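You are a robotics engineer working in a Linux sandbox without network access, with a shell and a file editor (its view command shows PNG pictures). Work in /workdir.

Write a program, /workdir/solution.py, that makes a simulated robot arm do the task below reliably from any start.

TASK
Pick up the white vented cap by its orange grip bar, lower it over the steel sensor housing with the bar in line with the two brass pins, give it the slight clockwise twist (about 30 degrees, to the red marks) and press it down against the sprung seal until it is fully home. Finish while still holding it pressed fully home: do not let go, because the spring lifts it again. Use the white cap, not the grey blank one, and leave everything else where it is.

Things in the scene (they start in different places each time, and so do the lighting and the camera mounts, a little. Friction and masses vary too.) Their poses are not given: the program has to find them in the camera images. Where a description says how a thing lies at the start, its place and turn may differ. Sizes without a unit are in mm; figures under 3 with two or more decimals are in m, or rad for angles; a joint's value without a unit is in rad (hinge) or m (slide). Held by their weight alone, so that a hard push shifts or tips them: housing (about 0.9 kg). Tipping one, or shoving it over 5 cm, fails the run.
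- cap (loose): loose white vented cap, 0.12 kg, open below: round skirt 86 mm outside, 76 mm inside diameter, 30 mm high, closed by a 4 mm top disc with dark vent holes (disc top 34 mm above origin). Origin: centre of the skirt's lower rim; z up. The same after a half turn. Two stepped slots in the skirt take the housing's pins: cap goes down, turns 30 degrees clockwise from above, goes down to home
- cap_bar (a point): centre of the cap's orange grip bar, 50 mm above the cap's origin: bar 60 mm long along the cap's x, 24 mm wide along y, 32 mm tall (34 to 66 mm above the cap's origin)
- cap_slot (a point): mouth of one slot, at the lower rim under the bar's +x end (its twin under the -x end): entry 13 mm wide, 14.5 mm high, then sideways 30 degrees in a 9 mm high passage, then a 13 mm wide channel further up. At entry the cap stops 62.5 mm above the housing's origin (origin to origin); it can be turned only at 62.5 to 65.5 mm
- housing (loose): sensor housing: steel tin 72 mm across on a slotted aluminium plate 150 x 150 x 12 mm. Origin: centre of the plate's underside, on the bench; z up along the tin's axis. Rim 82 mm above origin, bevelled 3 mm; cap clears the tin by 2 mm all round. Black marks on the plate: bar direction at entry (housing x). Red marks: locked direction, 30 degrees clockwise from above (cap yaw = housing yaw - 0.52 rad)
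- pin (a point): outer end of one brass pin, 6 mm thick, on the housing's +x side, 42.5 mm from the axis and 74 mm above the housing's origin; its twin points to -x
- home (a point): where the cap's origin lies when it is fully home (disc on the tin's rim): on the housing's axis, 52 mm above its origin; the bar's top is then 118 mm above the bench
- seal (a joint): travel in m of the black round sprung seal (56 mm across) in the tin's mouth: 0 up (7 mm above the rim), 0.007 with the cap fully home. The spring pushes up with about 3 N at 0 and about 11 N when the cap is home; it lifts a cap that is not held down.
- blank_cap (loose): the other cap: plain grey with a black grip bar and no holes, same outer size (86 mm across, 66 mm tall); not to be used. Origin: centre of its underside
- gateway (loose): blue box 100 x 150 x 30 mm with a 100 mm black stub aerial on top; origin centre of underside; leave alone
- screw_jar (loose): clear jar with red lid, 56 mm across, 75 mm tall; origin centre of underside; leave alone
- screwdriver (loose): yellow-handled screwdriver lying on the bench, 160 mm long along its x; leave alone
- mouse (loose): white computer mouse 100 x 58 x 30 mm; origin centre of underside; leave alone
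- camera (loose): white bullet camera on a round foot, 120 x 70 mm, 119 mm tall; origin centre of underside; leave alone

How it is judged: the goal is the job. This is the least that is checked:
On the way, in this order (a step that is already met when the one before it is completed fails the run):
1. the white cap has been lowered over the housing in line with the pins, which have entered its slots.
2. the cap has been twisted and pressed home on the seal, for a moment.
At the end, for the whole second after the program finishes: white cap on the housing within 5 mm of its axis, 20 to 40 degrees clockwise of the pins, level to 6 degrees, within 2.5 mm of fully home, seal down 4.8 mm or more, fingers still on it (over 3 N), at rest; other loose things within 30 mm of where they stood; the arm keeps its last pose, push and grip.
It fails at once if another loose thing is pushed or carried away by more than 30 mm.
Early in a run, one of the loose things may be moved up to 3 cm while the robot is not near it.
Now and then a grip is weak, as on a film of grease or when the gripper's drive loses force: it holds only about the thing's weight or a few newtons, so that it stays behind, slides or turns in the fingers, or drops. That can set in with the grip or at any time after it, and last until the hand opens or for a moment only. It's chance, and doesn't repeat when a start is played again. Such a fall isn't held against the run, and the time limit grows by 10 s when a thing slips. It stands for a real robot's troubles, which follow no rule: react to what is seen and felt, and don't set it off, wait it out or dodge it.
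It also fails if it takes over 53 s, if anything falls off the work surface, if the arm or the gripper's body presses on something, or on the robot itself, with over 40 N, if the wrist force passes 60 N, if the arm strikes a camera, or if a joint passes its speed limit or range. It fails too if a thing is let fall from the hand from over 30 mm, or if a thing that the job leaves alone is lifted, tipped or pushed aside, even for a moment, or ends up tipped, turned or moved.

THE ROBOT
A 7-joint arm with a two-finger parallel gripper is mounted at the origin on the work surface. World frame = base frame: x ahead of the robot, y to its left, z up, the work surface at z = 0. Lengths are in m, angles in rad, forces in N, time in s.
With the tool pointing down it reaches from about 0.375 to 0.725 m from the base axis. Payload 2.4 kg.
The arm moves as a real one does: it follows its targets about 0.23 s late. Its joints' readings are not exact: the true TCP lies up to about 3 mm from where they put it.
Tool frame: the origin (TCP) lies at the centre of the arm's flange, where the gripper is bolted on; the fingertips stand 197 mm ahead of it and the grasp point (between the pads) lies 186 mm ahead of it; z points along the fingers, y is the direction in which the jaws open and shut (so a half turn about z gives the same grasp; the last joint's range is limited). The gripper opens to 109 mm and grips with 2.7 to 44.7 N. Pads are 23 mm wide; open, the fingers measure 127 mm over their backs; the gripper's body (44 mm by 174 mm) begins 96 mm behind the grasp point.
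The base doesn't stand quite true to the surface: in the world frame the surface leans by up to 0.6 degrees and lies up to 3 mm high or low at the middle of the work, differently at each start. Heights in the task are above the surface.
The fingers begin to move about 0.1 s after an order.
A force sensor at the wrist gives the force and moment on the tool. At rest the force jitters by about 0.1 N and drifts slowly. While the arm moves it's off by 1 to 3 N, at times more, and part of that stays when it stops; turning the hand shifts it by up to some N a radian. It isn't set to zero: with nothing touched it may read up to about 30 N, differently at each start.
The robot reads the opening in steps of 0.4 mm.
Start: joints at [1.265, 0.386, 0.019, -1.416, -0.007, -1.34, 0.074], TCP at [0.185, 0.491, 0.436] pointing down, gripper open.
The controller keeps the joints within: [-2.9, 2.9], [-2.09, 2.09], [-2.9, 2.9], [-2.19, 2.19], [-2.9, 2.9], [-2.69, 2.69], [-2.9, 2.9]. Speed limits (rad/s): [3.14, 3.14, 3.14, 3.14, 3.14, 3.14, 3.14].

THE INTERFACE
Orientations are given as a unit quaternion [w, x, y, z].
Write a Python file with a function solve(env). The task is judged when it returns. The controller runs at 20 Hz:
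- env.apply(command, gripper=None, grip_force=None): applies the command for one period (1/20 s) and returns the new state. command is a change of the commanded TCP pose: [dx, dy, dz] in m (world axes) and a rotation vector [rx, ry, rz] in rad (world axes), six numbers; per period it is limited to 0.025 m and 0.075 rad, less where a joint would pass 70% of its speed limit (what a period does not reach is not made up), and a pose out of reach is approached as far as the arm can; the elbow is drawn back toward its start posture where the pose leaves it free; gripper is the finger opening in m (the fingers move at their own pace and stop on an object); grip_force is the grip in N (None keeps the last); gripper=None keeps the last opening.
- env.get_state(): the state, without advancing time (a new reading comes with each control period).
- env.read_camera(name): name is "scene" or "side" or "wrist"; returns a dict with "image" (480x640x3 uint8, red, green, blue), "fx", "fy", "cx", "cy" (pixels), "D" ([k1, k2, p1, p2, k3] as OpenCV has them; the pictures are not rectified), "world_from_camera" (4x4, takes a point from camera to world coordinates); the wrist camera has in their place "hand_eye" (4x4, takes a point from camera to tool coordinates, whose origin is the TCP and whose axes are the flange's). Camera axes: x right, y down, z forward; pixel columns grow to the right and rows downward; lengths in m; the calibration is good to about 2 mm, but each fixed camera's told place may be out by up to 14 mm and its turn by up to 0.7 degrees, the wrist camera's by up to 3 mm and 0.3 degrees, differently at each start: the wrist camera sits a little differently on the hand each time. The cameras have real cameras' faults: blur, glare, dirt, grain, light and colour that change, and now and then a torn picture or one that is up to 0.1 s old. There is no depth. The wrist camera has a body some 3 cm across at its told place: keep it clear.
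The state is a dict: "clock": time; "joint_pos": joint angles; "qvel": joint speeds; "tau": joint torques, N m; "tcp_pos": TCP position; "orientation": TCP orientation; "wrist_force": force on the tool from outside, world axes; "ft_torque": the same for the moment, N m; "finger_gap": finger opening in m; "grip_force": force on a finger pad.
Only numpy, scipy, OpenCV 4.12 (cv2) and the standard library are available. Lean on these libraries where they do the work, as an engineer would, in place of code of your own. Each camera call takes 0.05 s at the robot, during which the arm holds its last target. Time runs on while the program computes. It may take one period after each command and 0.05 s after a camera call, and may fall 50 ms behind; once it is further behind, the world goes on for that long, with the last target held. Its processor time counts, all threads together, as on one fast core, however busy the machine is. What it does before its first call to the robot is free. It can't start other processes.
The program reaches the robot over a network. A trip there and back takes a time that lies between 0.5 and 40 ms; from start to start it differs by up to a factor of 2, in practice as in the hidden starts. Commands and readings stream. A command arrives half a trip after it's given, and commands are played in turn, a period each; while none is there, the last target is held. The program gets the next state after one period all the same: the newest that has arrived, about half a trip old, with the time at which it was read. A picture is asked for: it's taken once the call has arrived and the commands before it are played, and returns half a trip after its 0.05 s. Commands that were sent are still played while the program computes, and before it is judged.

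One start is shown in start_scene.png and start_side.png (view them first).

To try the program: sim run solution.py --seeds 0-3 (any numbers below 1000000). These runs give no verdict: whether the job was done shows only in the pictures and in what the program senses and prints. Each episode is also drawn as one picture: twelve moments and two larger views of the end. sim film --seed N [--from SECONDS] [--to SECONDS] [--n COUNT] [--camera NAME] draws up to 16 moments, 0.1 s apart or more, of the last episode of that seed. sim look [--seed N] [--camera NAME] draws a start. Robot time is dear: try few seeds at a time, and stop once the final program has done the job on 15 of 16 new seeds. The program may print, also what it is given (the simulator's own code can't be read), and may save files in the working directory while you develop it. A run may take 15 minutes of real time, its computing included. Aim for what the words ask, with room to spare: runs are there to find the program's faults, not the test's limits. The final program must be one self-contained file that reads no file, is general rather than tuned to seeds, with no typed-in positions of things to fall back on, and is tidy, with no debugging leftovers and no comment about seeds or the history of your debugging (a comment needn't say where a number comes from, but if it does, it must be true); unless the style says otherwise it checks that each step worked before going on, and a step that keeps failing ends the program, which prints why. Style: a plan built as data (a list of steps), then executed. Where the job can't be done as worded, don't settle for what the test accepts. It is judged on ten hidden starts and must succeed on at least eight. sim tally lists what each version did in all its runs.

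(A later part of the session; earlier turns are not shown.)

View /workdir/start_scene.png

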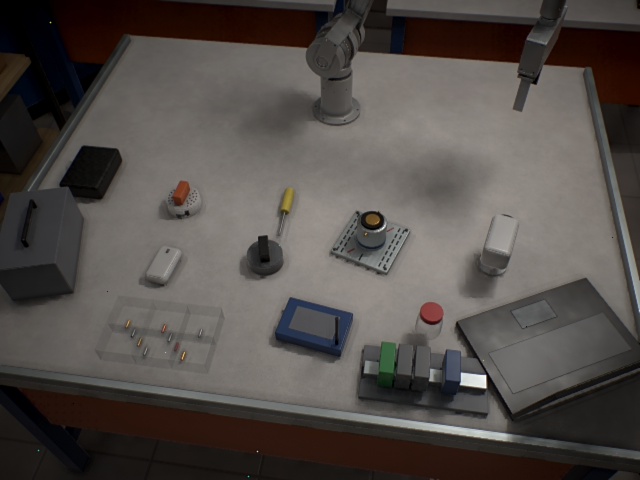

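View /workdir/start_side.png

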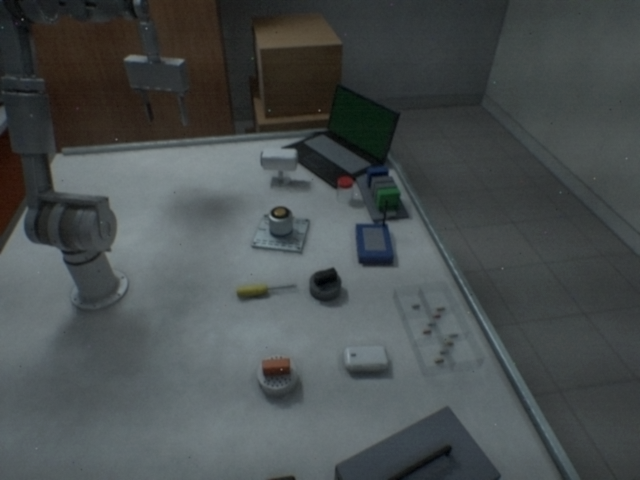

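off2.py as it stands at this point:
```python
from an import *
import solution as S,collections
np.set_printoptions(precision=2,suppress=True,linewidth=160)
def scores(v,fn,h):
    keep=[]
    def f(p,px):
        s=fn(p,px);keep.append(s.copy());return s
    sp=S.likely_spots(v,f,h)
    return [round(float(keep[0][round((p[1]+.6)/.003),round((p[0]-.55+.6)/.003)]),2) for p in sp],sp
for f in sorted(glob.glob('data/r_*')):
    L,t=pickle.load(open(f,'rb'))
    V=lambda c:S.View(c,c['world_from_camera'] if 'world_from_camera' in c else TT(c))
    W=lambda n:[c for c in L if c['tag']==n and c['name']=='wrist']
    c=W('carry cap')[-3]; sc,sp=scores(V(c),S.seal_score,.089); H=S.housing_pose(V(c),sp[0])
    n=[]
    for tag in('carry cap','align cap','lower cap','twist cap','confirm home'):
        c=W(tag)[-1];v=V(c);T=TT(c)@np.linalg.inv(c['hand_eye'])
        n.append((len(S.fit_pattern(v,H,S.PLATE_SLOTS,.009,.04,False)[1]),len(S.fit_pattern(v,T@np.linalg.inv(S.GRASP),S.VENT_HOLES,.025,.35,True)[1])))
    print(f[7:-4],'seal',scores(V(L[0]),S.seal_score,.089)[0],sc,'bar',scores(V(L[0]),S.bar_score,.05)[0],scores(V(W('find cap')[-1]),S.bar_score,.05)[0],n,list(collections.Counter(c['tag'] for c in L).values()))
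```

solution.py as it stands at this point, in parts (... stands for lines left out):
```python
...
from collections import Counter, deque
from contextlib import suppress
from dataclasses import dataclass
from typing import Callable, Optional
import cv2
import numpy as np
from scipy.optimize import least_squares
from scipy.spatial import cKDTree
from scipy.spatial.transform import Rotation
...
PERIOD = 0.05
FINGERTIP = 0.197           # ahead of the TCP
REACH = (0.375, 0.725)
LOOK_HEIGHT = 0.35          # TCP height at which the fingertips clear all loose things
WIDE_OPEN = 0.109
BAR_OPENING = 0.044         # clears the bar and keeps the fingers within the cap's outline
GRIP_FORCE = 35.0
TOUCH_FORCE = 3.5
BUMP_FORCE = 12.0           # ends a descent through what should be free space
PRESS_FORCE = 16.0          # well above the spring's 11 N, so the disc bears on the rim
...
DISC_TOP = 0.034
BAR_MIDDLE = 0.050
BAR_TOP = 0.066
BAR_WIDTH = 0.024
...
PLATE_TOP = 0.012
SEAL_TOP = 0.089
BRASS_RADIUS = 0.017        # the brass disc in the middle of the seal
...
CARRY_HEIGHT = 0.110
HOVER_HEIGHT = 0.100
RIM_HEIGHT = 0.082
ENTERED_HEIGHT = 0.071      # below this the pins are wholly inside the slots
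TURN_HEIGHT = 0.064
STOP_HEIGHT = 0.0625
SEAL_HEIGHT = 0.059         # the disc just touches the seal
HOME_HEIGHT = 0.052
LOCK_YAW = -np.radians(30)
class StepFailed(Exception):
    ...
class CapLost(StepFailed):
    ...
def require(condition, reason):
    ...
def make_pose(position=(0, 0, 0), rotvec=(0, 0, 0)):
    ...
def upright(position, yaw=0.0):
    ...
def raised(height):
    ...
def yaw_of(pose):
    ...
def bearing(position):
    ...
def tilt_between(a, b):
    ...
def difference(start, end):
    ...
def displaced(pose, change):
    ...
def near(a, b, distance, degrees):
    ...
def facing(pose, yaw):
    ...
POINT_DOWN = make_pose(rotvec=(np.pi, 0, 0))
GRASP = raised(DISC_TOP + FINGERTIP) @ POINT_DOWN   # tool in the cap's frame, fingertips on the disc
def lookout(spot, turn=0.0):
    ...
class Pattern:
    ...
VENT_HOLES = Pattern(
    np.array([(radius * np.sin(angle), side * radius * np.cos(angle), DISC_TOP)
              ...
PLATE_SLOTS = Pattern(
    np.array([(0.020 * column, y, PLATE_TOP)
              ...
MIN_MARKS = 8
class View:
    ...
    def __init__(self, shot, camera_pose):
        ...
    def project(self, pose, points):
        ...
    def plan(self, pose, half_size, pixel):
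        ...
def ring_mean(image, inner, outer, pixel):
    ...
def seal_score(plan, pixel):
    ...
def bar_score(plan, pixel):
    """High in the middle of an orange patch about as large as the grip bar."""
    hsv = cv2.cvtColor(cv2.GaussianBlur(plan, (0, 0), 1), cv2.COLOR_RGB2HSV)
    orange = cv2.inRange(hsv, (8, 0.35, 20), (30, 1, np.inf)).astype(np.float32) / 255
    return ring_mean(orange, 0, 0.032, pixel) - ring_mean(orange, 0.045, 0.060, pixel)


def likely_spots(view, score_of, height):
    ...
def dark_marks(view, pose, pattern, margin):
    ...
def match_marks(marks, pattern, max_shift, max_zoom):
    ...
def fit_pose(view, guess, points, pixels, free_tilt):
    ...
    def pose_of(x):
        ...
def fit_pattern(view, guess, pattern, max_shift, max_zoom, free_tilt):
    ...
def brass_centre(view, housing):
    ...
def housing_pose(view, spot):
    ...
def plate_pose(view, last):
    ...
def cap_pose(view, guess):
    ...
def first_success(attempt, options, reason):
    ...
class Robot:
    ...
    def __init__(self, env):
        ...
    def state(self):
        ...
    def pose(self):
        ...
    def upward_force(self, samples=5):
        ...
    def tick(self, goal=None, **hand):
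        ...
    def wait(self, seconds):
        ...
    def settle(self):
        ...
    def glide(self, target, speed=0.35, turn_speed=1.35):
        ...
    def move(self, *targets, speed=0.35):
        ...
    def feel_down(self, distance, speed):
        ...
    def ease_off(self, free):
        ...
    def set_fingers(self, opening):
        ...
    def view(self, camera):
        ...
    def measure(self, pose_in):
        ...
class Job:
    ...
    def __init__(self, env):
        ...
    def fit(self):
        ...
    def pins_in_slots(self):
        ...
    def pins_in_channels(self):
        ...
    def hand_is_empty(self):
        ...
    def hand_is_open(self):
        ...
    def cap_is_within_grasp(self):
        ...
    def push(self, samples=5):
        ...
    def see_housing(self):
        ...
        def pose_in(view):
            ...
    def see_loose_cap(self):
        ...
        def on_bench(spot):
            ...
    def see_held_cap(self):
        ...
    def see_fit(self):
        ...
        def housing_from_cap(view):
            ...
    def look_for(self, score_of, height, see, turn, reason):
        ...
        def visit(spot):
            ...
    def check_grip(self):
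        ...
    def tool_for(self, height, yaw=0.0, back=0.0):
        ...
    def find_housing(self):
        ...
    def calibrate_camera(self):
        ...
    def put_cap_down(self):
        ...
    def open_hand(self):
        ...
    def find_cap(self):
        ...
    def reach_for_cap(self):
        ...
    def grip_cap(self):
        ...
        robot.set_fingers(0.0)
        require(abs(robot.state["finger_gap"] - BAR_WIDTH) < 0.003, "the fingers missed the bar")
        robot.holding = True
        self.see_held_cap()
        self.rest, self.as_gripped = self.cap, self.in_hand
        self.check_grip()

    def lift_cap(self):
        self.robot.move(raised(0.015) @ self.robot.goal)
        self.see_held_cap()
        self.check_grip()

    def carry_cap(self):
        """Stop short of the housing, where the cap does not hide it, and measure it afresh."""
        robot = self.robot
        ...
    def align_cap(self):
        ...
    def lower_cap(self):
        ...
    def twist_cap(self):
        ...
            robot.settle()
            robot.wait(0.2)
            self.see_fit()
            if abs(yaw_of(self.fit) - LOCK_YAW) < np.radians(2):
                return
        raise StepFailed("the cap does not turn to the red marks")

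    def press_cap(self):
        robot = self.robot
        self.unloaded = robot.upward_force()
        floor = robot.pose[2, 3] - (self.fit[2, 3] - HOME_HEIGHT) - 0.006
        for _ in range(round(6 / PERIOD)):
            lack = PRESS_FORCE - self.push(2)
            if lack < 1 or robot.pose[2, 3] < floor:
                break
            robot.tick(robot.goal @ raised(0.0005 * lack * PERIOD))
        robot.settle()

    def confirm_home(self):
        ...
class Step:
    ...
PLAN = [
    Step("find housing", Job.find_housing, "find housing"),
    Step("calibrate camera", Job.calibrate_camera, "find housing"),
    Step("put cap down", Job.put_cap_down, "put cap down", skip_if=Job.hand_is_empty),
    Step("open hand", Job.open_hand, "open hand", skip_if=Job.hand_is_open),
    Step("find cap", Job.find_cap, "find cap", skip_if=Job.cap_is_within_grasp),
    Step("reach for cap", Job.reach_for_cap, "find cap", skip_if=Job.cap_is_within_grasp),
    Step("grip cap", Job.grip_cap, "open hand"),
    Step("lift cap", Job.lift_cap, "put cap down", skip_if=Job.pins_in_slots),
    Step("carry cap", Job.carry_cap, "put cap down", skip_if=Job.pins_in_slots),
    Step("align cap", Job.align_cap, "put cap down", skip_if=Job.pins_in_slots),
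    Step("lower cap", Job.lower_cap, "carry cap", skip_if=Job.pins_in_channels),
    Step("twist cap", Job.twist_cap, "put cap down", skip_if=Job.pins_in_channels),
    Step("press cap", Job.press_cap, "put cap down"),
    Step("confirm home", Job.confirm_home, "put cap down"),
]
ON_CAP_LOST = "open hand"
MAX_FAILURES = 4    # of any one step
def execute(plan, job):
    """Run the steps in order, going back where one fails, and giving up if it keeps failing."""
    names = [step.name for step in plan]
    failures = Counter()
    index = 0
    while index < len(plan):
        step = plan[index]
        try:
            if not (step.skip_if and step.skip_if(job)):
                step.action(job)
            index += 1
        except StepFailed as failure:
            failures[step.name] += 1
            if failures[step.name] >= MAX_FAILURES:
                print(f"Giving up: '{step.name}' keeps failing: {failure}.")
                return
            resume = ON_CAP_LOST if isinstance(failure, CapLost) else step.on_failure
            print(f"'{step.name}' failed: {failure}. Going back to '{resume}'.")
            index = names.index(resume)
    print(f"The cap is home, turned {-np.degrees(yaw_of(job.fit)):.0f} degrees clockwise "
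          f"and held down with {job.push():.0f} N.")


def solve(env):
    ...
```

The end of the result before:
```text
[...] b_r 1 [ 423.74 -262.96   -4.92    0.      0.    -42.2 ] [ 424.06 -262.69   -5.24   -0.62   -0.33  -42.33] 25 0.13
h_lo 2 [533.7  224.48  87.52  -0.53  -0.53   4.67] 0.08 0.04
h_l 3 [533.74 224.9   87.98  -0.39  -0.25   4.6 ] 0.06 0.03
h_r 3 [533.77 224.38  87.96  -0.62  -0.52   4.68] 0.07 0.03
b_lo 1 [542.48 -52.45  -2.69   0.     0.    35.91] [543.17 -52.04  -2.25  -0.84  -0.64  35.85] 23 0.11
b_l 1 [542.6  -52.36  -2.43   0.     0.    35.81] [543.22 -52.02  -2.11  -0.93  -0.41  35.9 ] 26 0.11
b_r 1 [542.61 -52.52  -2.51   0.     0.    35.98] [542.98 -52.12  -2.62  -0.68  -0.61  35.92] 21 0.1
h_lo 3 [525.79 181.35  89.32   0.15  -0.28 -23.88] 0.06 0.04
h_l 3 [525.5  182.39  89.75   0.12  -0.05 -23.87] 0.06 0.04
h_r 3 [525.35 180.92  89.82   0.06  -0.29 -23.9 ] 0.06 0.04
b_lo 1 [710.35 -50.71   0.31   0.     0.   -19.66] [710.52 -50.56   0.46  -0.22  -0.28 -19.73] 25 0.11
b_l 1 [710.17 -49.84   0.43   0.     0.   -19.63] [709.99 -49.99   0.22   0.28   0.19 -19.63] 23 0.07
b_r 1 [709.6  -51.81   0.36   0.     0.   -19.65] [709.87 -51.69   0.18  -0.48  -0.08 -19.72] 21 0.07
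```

```bash
cd /workdir; python3 - <<'E'
s=open('solution.py').read()
def rep(a,b):
    global s
    assert s.count(a)==1,a
    s=s.replace(a,b)
rep("(8, 0.35, 20)","(8, 0.3, 20)")
rep('''    print(f"The cap is home, turned {-np.degrees(yaw_of(job.fit)):.0f} degrees clockwise "
          f"and held down with {job.push():.0f} N.")''','''    print(f"Done: the cap is {1000 * (job.fit[2, 3] - HOME_HEIGHT):+.1f} mm from home, "
          f"{1000 * np.hypot(*job.fit[:2, 3]):.1f} mm off the axis, "
          f"turned {-np.degrees(yaw_of(job.fit)):.1f} degrees clockwise "
          f"and held down with {job.push():.0f} N.")''')
rep('''    def press_cap(self):
''','''    def press_cap(self):
        """Push through the spring, slowing as the force builds up."""
''')
rep('''    def lift_cap(self):
''','''    def lift_cap(self):
        """Lift a little and see that the cap has come along."""
''')
open('solution.py','w').write(s)
E
python3 off2.py | sed 's/\[(.*//'; sed -n '/^class Job/,$p' solution.py; sim run solution.py --seeds 100-107 | grep -v "printed:"
```

```text
1532 seal [0.8, 0.23] [0.86, 0.23] bar [0.51] [0.49] 
15396 seal [0.76] [0.74, 0.19, 0.18] bar [0.76] [0.46] 
15476 seal [0.95] [0.88, 0.41] bar [0.88] [0.51] 
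17699 seal [0.75, 0.19, 0.18] [0.86, 0.4] bar [0.77] [0.55] 
19238 seal [0.58] [0.77, 0.32] bar [0.54] [0.5] 
23279 seal [0.86, 0.17] [0.91, 0.33] bar [0.48] [0.48] 
28638 seal [0.32] [0.87, 0.37, 0.23] bar [0.61] [0.52, 0.18] 
32467 seal [0.67, 0.19] [0.85, 0.29] bar [0.58, 0.18] [0.53] 
35575 seal [0.56, 0.2] [0.78, 0.22] bar [0.69] [0.38] 
35636 seal [0.66] [0.53] bar [0.5] [0.45] 
39544 seal [0.6] [0.82, 0.21] bar [0.45] [0.58] 
44373 seal [0.83] [0.73, 0.24, 0.18] bar [0.48] [0.51] 
53667 seal [0.88] [0.79, 0.49, 0.19] bar [0.81] [0.48] 
81147 seal [0.51] [0.87, 0.36] bar [0.64] [0.5] 
89685 seal [0.89] [0.87, 0.3] bar [0.77] [0.58] 
class Job:
    """What is known of the cap and the housing, and the steps that act on them."""

    def __init__(self, env):
        self.robot = Robot(env)
        self.housing = None         # world poses, as last seen
        self.cap = None
        self.rest = None            # where the cap was picked up
        self.in_hand = None         # the cap in the tool's frame, as last seen
        self.as_gripped = None      # the same just after the fingers closed
        self.within_grasp = False   # the released cap still stands between the fingers
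        self.unloaded = None        # force reading before pressing

    # What is seen and felt

    @property
    def fit(self):
        """The cap's pose in the housing's frame."""
        return facing(np.linalg.inv(self.housing) @ self.cap, LOCK_YAW / 2)

    def pins_in_slots(self):
        return np.hypot(*self.fit[:2, 3]) < 0.006 and self.fit[2, 3] < ENTERED_HEIGHT

    def pins_in_channels(self):
        return self.pins_in_slots() and self.fit[2, 3] < (STOP_HEIGHT + SEAL_HEIGHT) / 2 \
            and yaw_of(self.fit) < LOCK_YAW / 2

    def hand_is_empty(self):
        return not self.robot.holding

    def hand_is_open(self):
        return self.robot.state["finger_gap"] > BAR_OPENING - 0.002

    def cap_is_within_grasp(self):
        return self.within_grasp

    def push(self, samples=5):
        return self.robot.upward_force(samples) - self.unloaded

    def see_housing(self):
        """Measure the uncovered housing anywhere in the wrist camera's picture."""
        heading = None if self.housing is None else yaw_of(self.housing)

        def pose_in(view):
            pose = first_success(lambda spot: housing_pose(view, spot),
                                 likely_spots(view, seal_score, SEAL_TOP),
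                                 "the wrist camera does not see the housing")
            return facing(pose, bearing(pose[:3, 3]) if heading is None else heading)

        self.housing = self.robot.measure(pose_in)

    def see_loose_cap(self):
        """Measure the cap anywhere in the wrist camera's picture."""
        def on_bench(spot):
            pose = self.housing @ upright((0, 0, 0), bearing(spot) - yaw_of(self.housing))
            pose[:2, 3] = spot[:2]
            return pose

        self.cap = self.robot.measure(lambda view: first_success(
            lambda spot: cap_pose(view, on_bench(spot)), likely_spots(view, bar_score, BAR_MIDDLE),
            "the wrist camera does not see the cap standing upright"))

    def see_held_cap(self):
        robot = self.robot
        self.cap = robot.measure(lambda view: cap_pose(view, robot.pose @ np.linalg.inv(GRASP)))
        self.in_hand = np.linalg.inv(robot.pose) @ self.cap

    def see_fit(self):
        """Measure the held cap and the plate beneath it in the same pictures."""
        robot = self.robot

        def housing_from_cap(view):
            self.cap = cap_pose(view, robot.pose @ np.linalg.inv(GRASP))
            self.in_hand = np.linalg.inv(robot.pose) @ self.cap
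            return np.linalg.inv(self.cap) @ plate_pose(view, self.housing)

        relative = robot.measure(housing_from_cap)
        self.housing = self.cap @ relative

    def look_for(self, score_of, height, see, turn, reason):
        """Visit the spots that the cameras suggest until `see` finds the thing at one."""
        def visit(spot):
            self.robot.move(lookout(spot, turn))
            see()

        spots = (spot for camera in ("scene", "wrist", "side")
                 for spot in likely_spots(self.robot.view(camera), score_of, height))
        first_success(visit, spots, reason)

    def check_grip(self):
        require(self.robot.state["grip_force"] > GRIP_FORCE / 2, "the grip has gone weak")
        require(near(self.in_hand, self.as_gripped, 0.003, 4), "the cap has slid in the fingers")

    def tool_for(self, height, yaw=0.0, back=0.0):
        """The tool pose that puts the held cap at this height and turn over the housing."""
        cap = self.housing @ upright((-back, 0, height), yaw)
        return cap @ np.linalg.inv(self.in_hand)

    # Steps

    def find_housing(self):
        self.look_for(seal_score, SEAL_TOP, self.see_housing, 0.8, "the housing was not found")

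    def calibrate_camera(self):
        """Turn the hand over the housing: it seems to move by the error in the camera's place."""
        robot = self.robot
        first_tool, first_seal = robot.pose, self.housing @ raised(SEAL_TOP)
        robot.move(lookout(self.housing[:3, 3], -0.5))
        self.see_housing()
        drift = difference(first_seal, self.housing @ raised(SEAL_TOP))[:2]
        shift = np.linalg.solve((first_tool - robot.pose)[:2, :2], drift)
        require(np.linalg.norm(shift) < 0.007, "the housing moved between the two views")
        robot.camera_shift[:2] += shift
        self.housing[:3, 3] += robot.pose[:3, :2] @ shift

    def put_cap_down(self):
        """Bring the cap to rest: on the housing if it is on the pins, else where it was picked up."""
        robot = self.robot
        if self.pins_in_slots():
            if self.fit[2, 3] < SEAL_HEIGHT:
                robot.move(raised(SEAL_HEIGHT + 0.002 - self.fit[2, 3]) @ robot.pose)
        elif not near(robot.pose @ self.in_hand, self.rest, 0.005, 10):
            above = raised(0.005) @ self.rest @ np.linalg.inv(self.in_hand)
            robot.move(raised(max(robot.goal[2, 3] - above[2, 3], 0)) @ above, above)
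            depth = above[2, 3] - (self.rest @ GRASP)[2, 3] + 0.012
            require(robot.feel_down(depth, 0.010), "nothing is under the cap to put it on")

    def open_hand(self):
        self.robot.set_fingers(BAR_OPENING)
        with suppress(StepFailed):
            self.see_held_cap()
            self.within_grasp = near(self.cap @ GRASP, self.robot.pose, 0.030, 15)

    def find_cap(self):
        robot = self.robot
        robot.glide(raised(max(LOOK_HEIGHT - robot.goal[2, 3], 0)) @ robot.goal)
        robot.tick(gripper=WIDE_OPEN)
        self.look_for(bar_score, BAR_MIDDLE, self.see_loose_cap, 0.0,
                      "the white cap was not found standing upright")

    def reach_for_cap(self):
        robot = self.robot
        if self.pins_in_slots():
            self.cap = self.housing @ self.fit
        robot.tick(gripper=BAR_OPENING)
        robot.move(self.cap @ raised(BAR_TOP - DISC_TOP + 0.025) @ GRASP)
        self.cap = robot.measure(lambda view: cap_pose(view, self.cap))

    def grip_cap(self):
        """Grip the whole height of the bar, with the fingertips just clear of the disc."""
        robot = self.robot
        self.within_grasp = False
        robot.move(self.cap @ raised(0.006) @ GRASP, speed=0.08)
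        require(robot.feel_down(0.018, 0.008), "the fingertips did not meet the cap")
        robot.set_fingers(0.0)
        require(abs(robot.state["finger_gap"] - BAR_WIDTH) < 0.003, "the fingers missed the bar")
        robot.holding = True
        self.see_held_cap()
        self.rest, self.as_gripped = self.cap, self.in_hand
        self.check_grip()

    def lift_cap(self):
        """Lift a little and see that the cap has come along."""
        self.robot.move(raised(0.015) @ self.robot.goal)
        self.see_held_cap()
        self.check_grip()

    def carry_cap(self):
        """Stop short of the housing, where the cap does not hide it, and measure it afresh."""
        robot = self.robot
        beside = self.tool_for(CARRY_HEIGHT, back=0.085)
        robot.move(raised(max(beside[2, 3] - robot.goal[2, 3], 0)) @ robot.goal, beside)
        self.see_housing()
        self.see_held_cap()

    def align_cap(self):
        for _ in range(4):
            require(tilt_between(self.in_hand, POINT_DOWN) < np.radians(12),
                    "the cap hangs crooked in the fingers")
            self.robot.move(self.tool_for(HOVER_HEIGHT))
            self.see_fit()
            if np.hypot(*self.fit[:2, 3]) < 0.0012 and near(self.fit, raised(HOVER_HEIGHT), 0.003, 2):
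                return
        raise StepFailed("the cap does not come into line with the pins")

    def lower_cap(self):
        """Go down until the pins are level with the middle of the sideways passages."""
        robot = self.robot
        if not self.pins_in_slots():
            robot.move(self.tool_for(RIM_HEIGHT + 0.003))
        for _ in range(2):
            drop = robot.goal[2, 3] - self.tool_for(TURN_HEIGHT)[2, 3]
            blocked = drop > 0 and robot.feel_down(drop, 0.010)
            self.see_fit()
            if self.pins_in_slots() and self.fit[2, 3] < TURN_HEIGHT + 0.001:
                return
            require(not blocked, "the cap caught on the rim or the pins")
        raise StepFailed("the cap does not go down over the pins")

    def twist_cap(self):
        robot = self.robot
        for _ in range(3):
            self.check_grip()
            robot.glide(self.tool_for(TURN_HEIGHT, LOCK_YAW), turn_speed=0.7)
            robot.settle()
            robot.wait(0.2)
            self.see_fit()
            if abs(yaw_of(self.fit) - LOCK_YAW) < np.radians(2):
                return
        raise StepFailed("the cap does not turn to the red marks")

    def press_cap(self):
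        """Push through the spring, slowing as the force builds up."""
        robot = self.robot
        self.unloaded = robot.upward_force()
        floor = robot.pose[2, 3] - (self.fit[2, 3] - HOME_HEIGHT) - 0.006
        for _ in range(round(6 / PERIOD)):
            lack = PRESS_FORCE - self.push(2)
            if lack < 1 or robot.pose[2, 3] < floor:
                break
            robot.tick(robot.goal @ raised(0.0005 * lack * PERIOD))
        robot.settle()

    def confirm_home(self):
        self.robot.wait(0.3)
        self.see_fit()
        require(near(self.fit, upright((0, 0, HOME_HEIGHT), LOCK_YAW), 0.004, 6)
                and self.fit[2, 3] < HOME_HEIGHT + 0.0018, "the cap is not fully home")
        require(self.push() > 0.75 * PRESS_FORCE, "the cap is not held down firmly")
        self.check_grip()


# -------------------------------------------------------------------------------------------- plan

@dataclass(frozen=True)
class Step:
    name: str
    action: Callable
    on_failure: str                     # the step to go back to
    skip_if: Optional[Callable] = None


PLAN = [
    Step("find housing", Job.find_housing, "find housing"),
    Step("calibrate camera", Job.calibrate_camera, "find housing"),
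    Step("put cap down", Job.put_cap_down, "put cap down", skip_if=Job.hand_is_empty),
    Step("open hand", Job.open_hand, "open hand", skip_if=Job.hand_is_open),
    Step("find cap", Job.find_cap, "find cap", skip_if=Job.cap_is_within_grasp),
    Step("reach for cap", Job.reach_for_cap, "find cap", skip_if=Job.cap_is_within_grasp),
    Step("grip cap", Job.grip_cap, "open hand"),
    Step("lift cap", Job.lift_cap, "put cap down", skip_if=Job.pins_in_slots),
    Step("carry cap", Job.carry_cap, "put cap down", skip_if=Job.pins_in_slots),
    Step("align cap", Job.align_cap, "put cap down", skip_if=Job.pins_in_slots),
    Step("lower cap", Job.lower_cap, "carry cap", skip_if=Job.pins_in_channels),
    Step("twist cap", Job.twist_cap, "put cap down", skip_if=Job.pins_in_channels),
    Step("press cap", Job.press_cap, "put cap down"),
    Step("confirm home", Job.confirm_home, "put cap down"),
]
ON_CAP_LOST = "open hand"
MAX_FAILURES = 4    # of any one step


def execute(plan, job):
    """Run the steps in order, going back where one fails, and giving up if it keeps failing."""
    names = [step.name for step in plan]
    failures = Counter()
    index = 0
    while index < len(plan):
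        step = plan[index]
        try:
            if not (step.skip_if and step.skip_if(job)):
                step.action(job)
            index += 1
        except StepFailed as failure:
            failures[step.name] += 1
            if failures[step.name] >= MAX_FAILURES:
                print(f"Giving up: '{step.name}' keeps failing: {failure}.")
                return
            resume = ON_CAP_LOST if isinstance(failure, CapLost) else step.on_failure
            print(f"'{step.name}' failed: {failure}. Going back to '{resume}'.")
            index = names.index(resume)
    print(f"Done: the cap is {1000 * (job.fit[2, 3] - HOME_HEIGHT):+.1f} mm from home, "
          f"{1000 * np.hypot(*job.fit[:2, 3]):.1f} mm off the axis, "
          f"turned {-np.degrees(yaw_of(job.fit)):.1f} degrees clockwise "
          f"and held down with {job.push():.0f} N.")


def solve(env):
    cv2.setNumThreads(1)
    execute(PLAN, Job(env))
seed 100: ran (31.82 s)
  peaks (forces smoothed over 0.04 s; joint_speed as a share of its limit): {'wrist_N': 22.82, 'joint_speed': 0.41}
    Done: the cap is -0.0 mm from home, 0.3 mm off the axis, turned 30.0 degrees clockwise and held down with 22 N.
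seed 101: ran (30.11 s)
  peaks (forces smoothed over 0.04 s; joint_speed as a share of its limit): {'wrist_N': 23.39, 'joint_speed': 0.37}
    Done: the cap is +0.1 mm from home, 0.4 mm off the axis, turned 29.9 degrees clockwise and held down with 24 N.
seed 102: ran (31.1 s)
  peaks (forces smoothed over 0.04 s; joint_speed as a share of its limit): {'wrist_N': 24.16, 'joint_speed': 0.37}
    Done: the cap is +0.0 mm from home, 0.1 mm off the axis, turned 29.9 degrees clockwise and held down with 25 N.
seed 103: ran (32.5 s)
  peaks (forces smoothed over 0.04 s; joint_speed as a share of its limit): {'wrist_N': 22.96, 'joint_speed': 0.39}
    Done: the cap is +0.0 mm from home, 0.2 mm off the axis, turned 29.9 degrees clockwise and held down with 21 N.
seed 104: ran (33.6 s)
  peaks (forces smoothed over 0.04 s; joint_speed as a share of its limit): {'wrist_N': 23.9, 'joint_speed': 0.37}
    Done: the cap is -0.2 mm from home, 0.2 mm off the axis, turned 29.8 degrees clockwise and held down with 24 N.
seed 105: ran (30.07 s)
  peaks (forces smoothed over 0.04 s; joint_speed as a share of its limit): {'wrist_N': 23.26, 'joint_speed': 0.37}
    Done: the cap is -0.2 mm from home, 0.1 mm off the axis, turned 29.9 degrees clockwise and held down with 23 N.
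seed 106: ran (36.24 s)
  peaks (forces smoothed over 0.04 s; joint_speed as a share of its limit): {'wrist_N': 25.14, 'joint_speed': 0.4}
    'calibrate camera' failed: the housing moved between the two views. Going back to 'find housing'.
    Done: the cap is +0.1 mm from home, 0.5 mm off the axis, turned 29.9 degrees clockwise and held down with 25 N.
seed 107: ran (31.02 s)
  peaks (forces smoothed over 0.04 s; joint_speed as a share of its limit): {'wrist_N': 24.27, 'joint_speed': 0.38}
    Done: the cap is +0.4 mm from home, 0.3 mm off the axis, turned 29.8 degrees clockwise and held down with 24 N.
seed 100 drawn, picture: /workdir/pics/film_27_100.png
seed 101 drawn, picture: /workdir/pics/film_27_101.png
seed 102 drawn, picture: /workdir/pics/film_27_102.png
seed 103 drawn, picture: /workdir/pics/film_27_103.png
seed 104 drawn, picture: /workdir/pics/film_27_104.png
seed 105 drawn, picture: /workdir/pics/film_27_105.png
seed 106 drawn, picture: /workdir/pics/film_27_106.png
seed 107 drawn, picture: /workdir/pics/film_27_107.png
8 run
```

```bash
cd /workdir; sim run solution.py --seeds 108-115 | grep -v "printed:"; python3 -c "
import cv2,numpy as np,glob
I=[cv2.resize(cv2.imread(glob.glob(f'pics/film_*_{s}.png')[0])[675:],(640,240),interpolation=cv2.INTER_AREA) for s in range(100,116)]
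I+=[I[0]*0]*2
cv2.imwrite('m.png',np.vstack([np.hstack(I[i:i+3]) for i in range(0,18,3)]))"; sim tally
```

View /workdir/m.png

```text
seed 108: ran (31.03 s)
  peaks (forces smoothed over 0.04 s; joint_speed as a share of its limit): {'wrist_N': 23.71, 'joint_speed': 0.62}
    Done: the cap is +0.1 mm from home, 0.2 mm off the axis, turned 29.8 degrees clockwise and held down with 24 N.
seed 109: ran (32.42 s)
  peaks (forces smoothed over 0.04 s; joint_speed as a share of its limit): {'wrist_N': 22.55, 'joint_speed': 0.36}
    Done: the cap is -0.1 mm from home, 0.2 mm off the axis, turned 29.8 degrees clockwise and held down with 21 N.
seed 110: ran (35.49 s)
  peaks (forces smoothed over 0.04 s; joint_speed as a share of its limit): {'wrist_N': 22.61, 'joint_speed': 0.38}
    'calibrate camera' failed: the housing moved between the two views. Going back to 'find housing'.
    Done: the cap is +0.0 mm from home, 0.4 mm off the axis, turned 29.9 degrees clockwise and held down with 23 N.
seed 111: ran (30.45 s)
  peaks (forces smoothed over 0.04 s; joint_speed as a share of its limit): {'wrist_N': 24.49, 'joint_speed': 0.36}
    Done: the cap is +0.1 mm from home, 0.1 mm off the axis, turned 29.9 degrees clockwise and held down with 23 N.
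seed 112: ran (32.9 s)
  peaks (forces smoothed over 0.04 s; joint_speed as a share of its limit): {'wrist_N': 24.36, 'joint_speed': 0.37}
    Done: the cap is -0.2 mm from home, 0.4 mm off the axis, turned 29.8 degrees clockwise and held down with 24 N.
seed 113: ran (30.67 s)
  peaks (forces smoothed over 0.04 s; joint_speed as a share of its limit): {'wrist_N': 24.32, 'joint_speed': 0.38}
    Done: the cap is -0.1 mm from home, 0.3 mm off the axis, turned 29.8 degrees clockwise and held down with 24 N.
seed 114: ran (30.24 s)
  peaks (forces smoothed over 0.04 s; joint_speed as a share of its limit): {'wrist_N': 24.36, 'joint_speed': 0.36}
    Done: the cap is -0.2 mm from home, 0.2 mm off the axis, turned 29.8 degrees clockwise and held down with 24 N.
seed 115: ran (29.62 s)
  peaks (forces smoothed over 0.04 s; joint_speed as a share of its limit): {'wrist_N': 20.46, 'joint_speed': 0.39}
    Done: the cap is -0.1 mm from home, 0.2 mm off the axis, turned 29.8 degrees clockwise and held down with 20 N.
seed 108 drawn, picture: /workdir/pics/film_35_108.png
seed 109 drawn, picture: /workdir/pics/film_35_109.png
seed 110 drawn, picture: /workdir/pics/film_35_110.png
seed 111 drawn, picture: /workdir/pics/film_35_111.png
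seed 112 drawn, picture: /workdir/pics/film_35_112.png
seed 113 drawn, picture: /workdir/pics/film_35_113.png
seed 114 drawn, picture: /workdir/pics/film_35_114.png
seed 115 drawn, picture: /workdir/pics/film_35_115.png
8 run
version 1, p0.py: 1 runs, on seeds 0; peak wrist force 0 N, highest fall 0 mm, largest shift of a thing to be left alone 0 mm
version 2, p1.py: 3 runs, on seeds 3-5; peak wrist force 1 N, highest fall 0 mm, largest shift of a thing to be left alone 0 mm
version 3, dev.py: 1 runs, on seeds 3; peak wrist force 21 N, highest fall 0 mm, largest shift of a thing to be left alone 0 mm
version 4, dev.py: 4 runs, on seeds 4-7; peak wrist force 25 N, highest fall 0 mm, largest shift of a thing to be left alone 0 mm
version 5, dev.py: 6 runs, on seeds 8-13; peak wrist force 26 N, highest fall 0 mm, largest shift of a thing to be left alone 0 mm
version 6, dev.py: 1 runs, on seeds 14; peak wrist force 23 N, highest fall 0 mm, largest shift of a thing to be left alone 0 mm
version 7, dev.py: 1 runs, on seeds 15; peak wrist force 24 N, highest fall 79 mm, largest shift of a thing to be left alone 0 mm
version 8, dev.py: 1 runs, on seeds 16; peak wrist force 22 N, highest fall 14 mm, largest shift of a thing to be left alone 0 mm
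version 9, dev.py: 1 runs, on seeds 17; peak wrist force 24 N, highest fall 45 mm, largest shift of a thing to be left alone 0 mm
version 10, solution.py as it stands: 16 runs, on seeds 100-115; peak wrist force 25 N, highest fall 0 mm, largest shift of a thing to be left alone 0 mm
```

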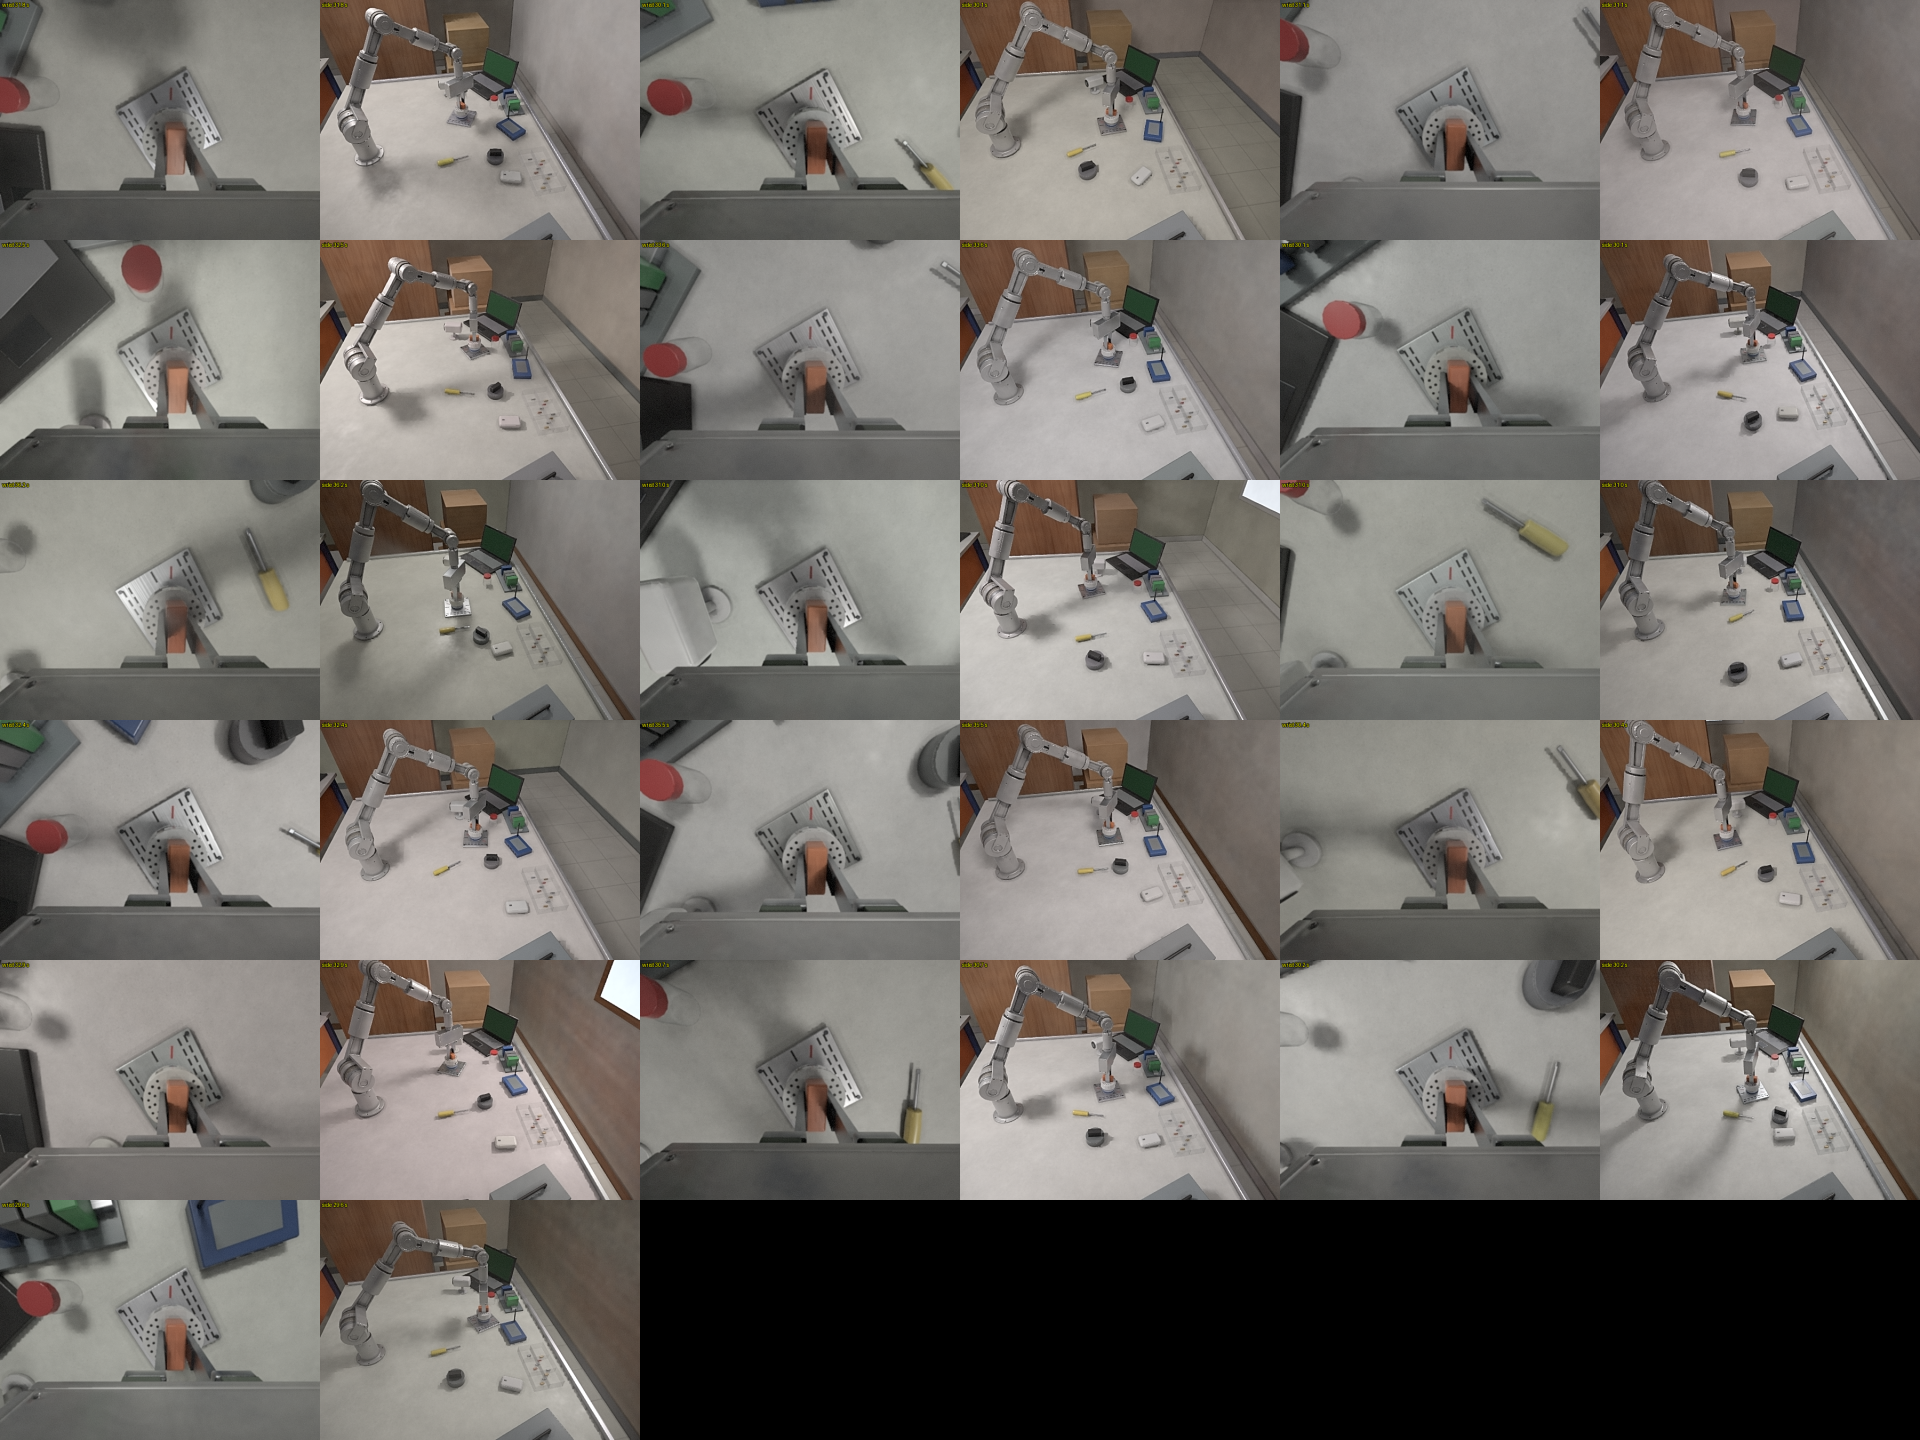

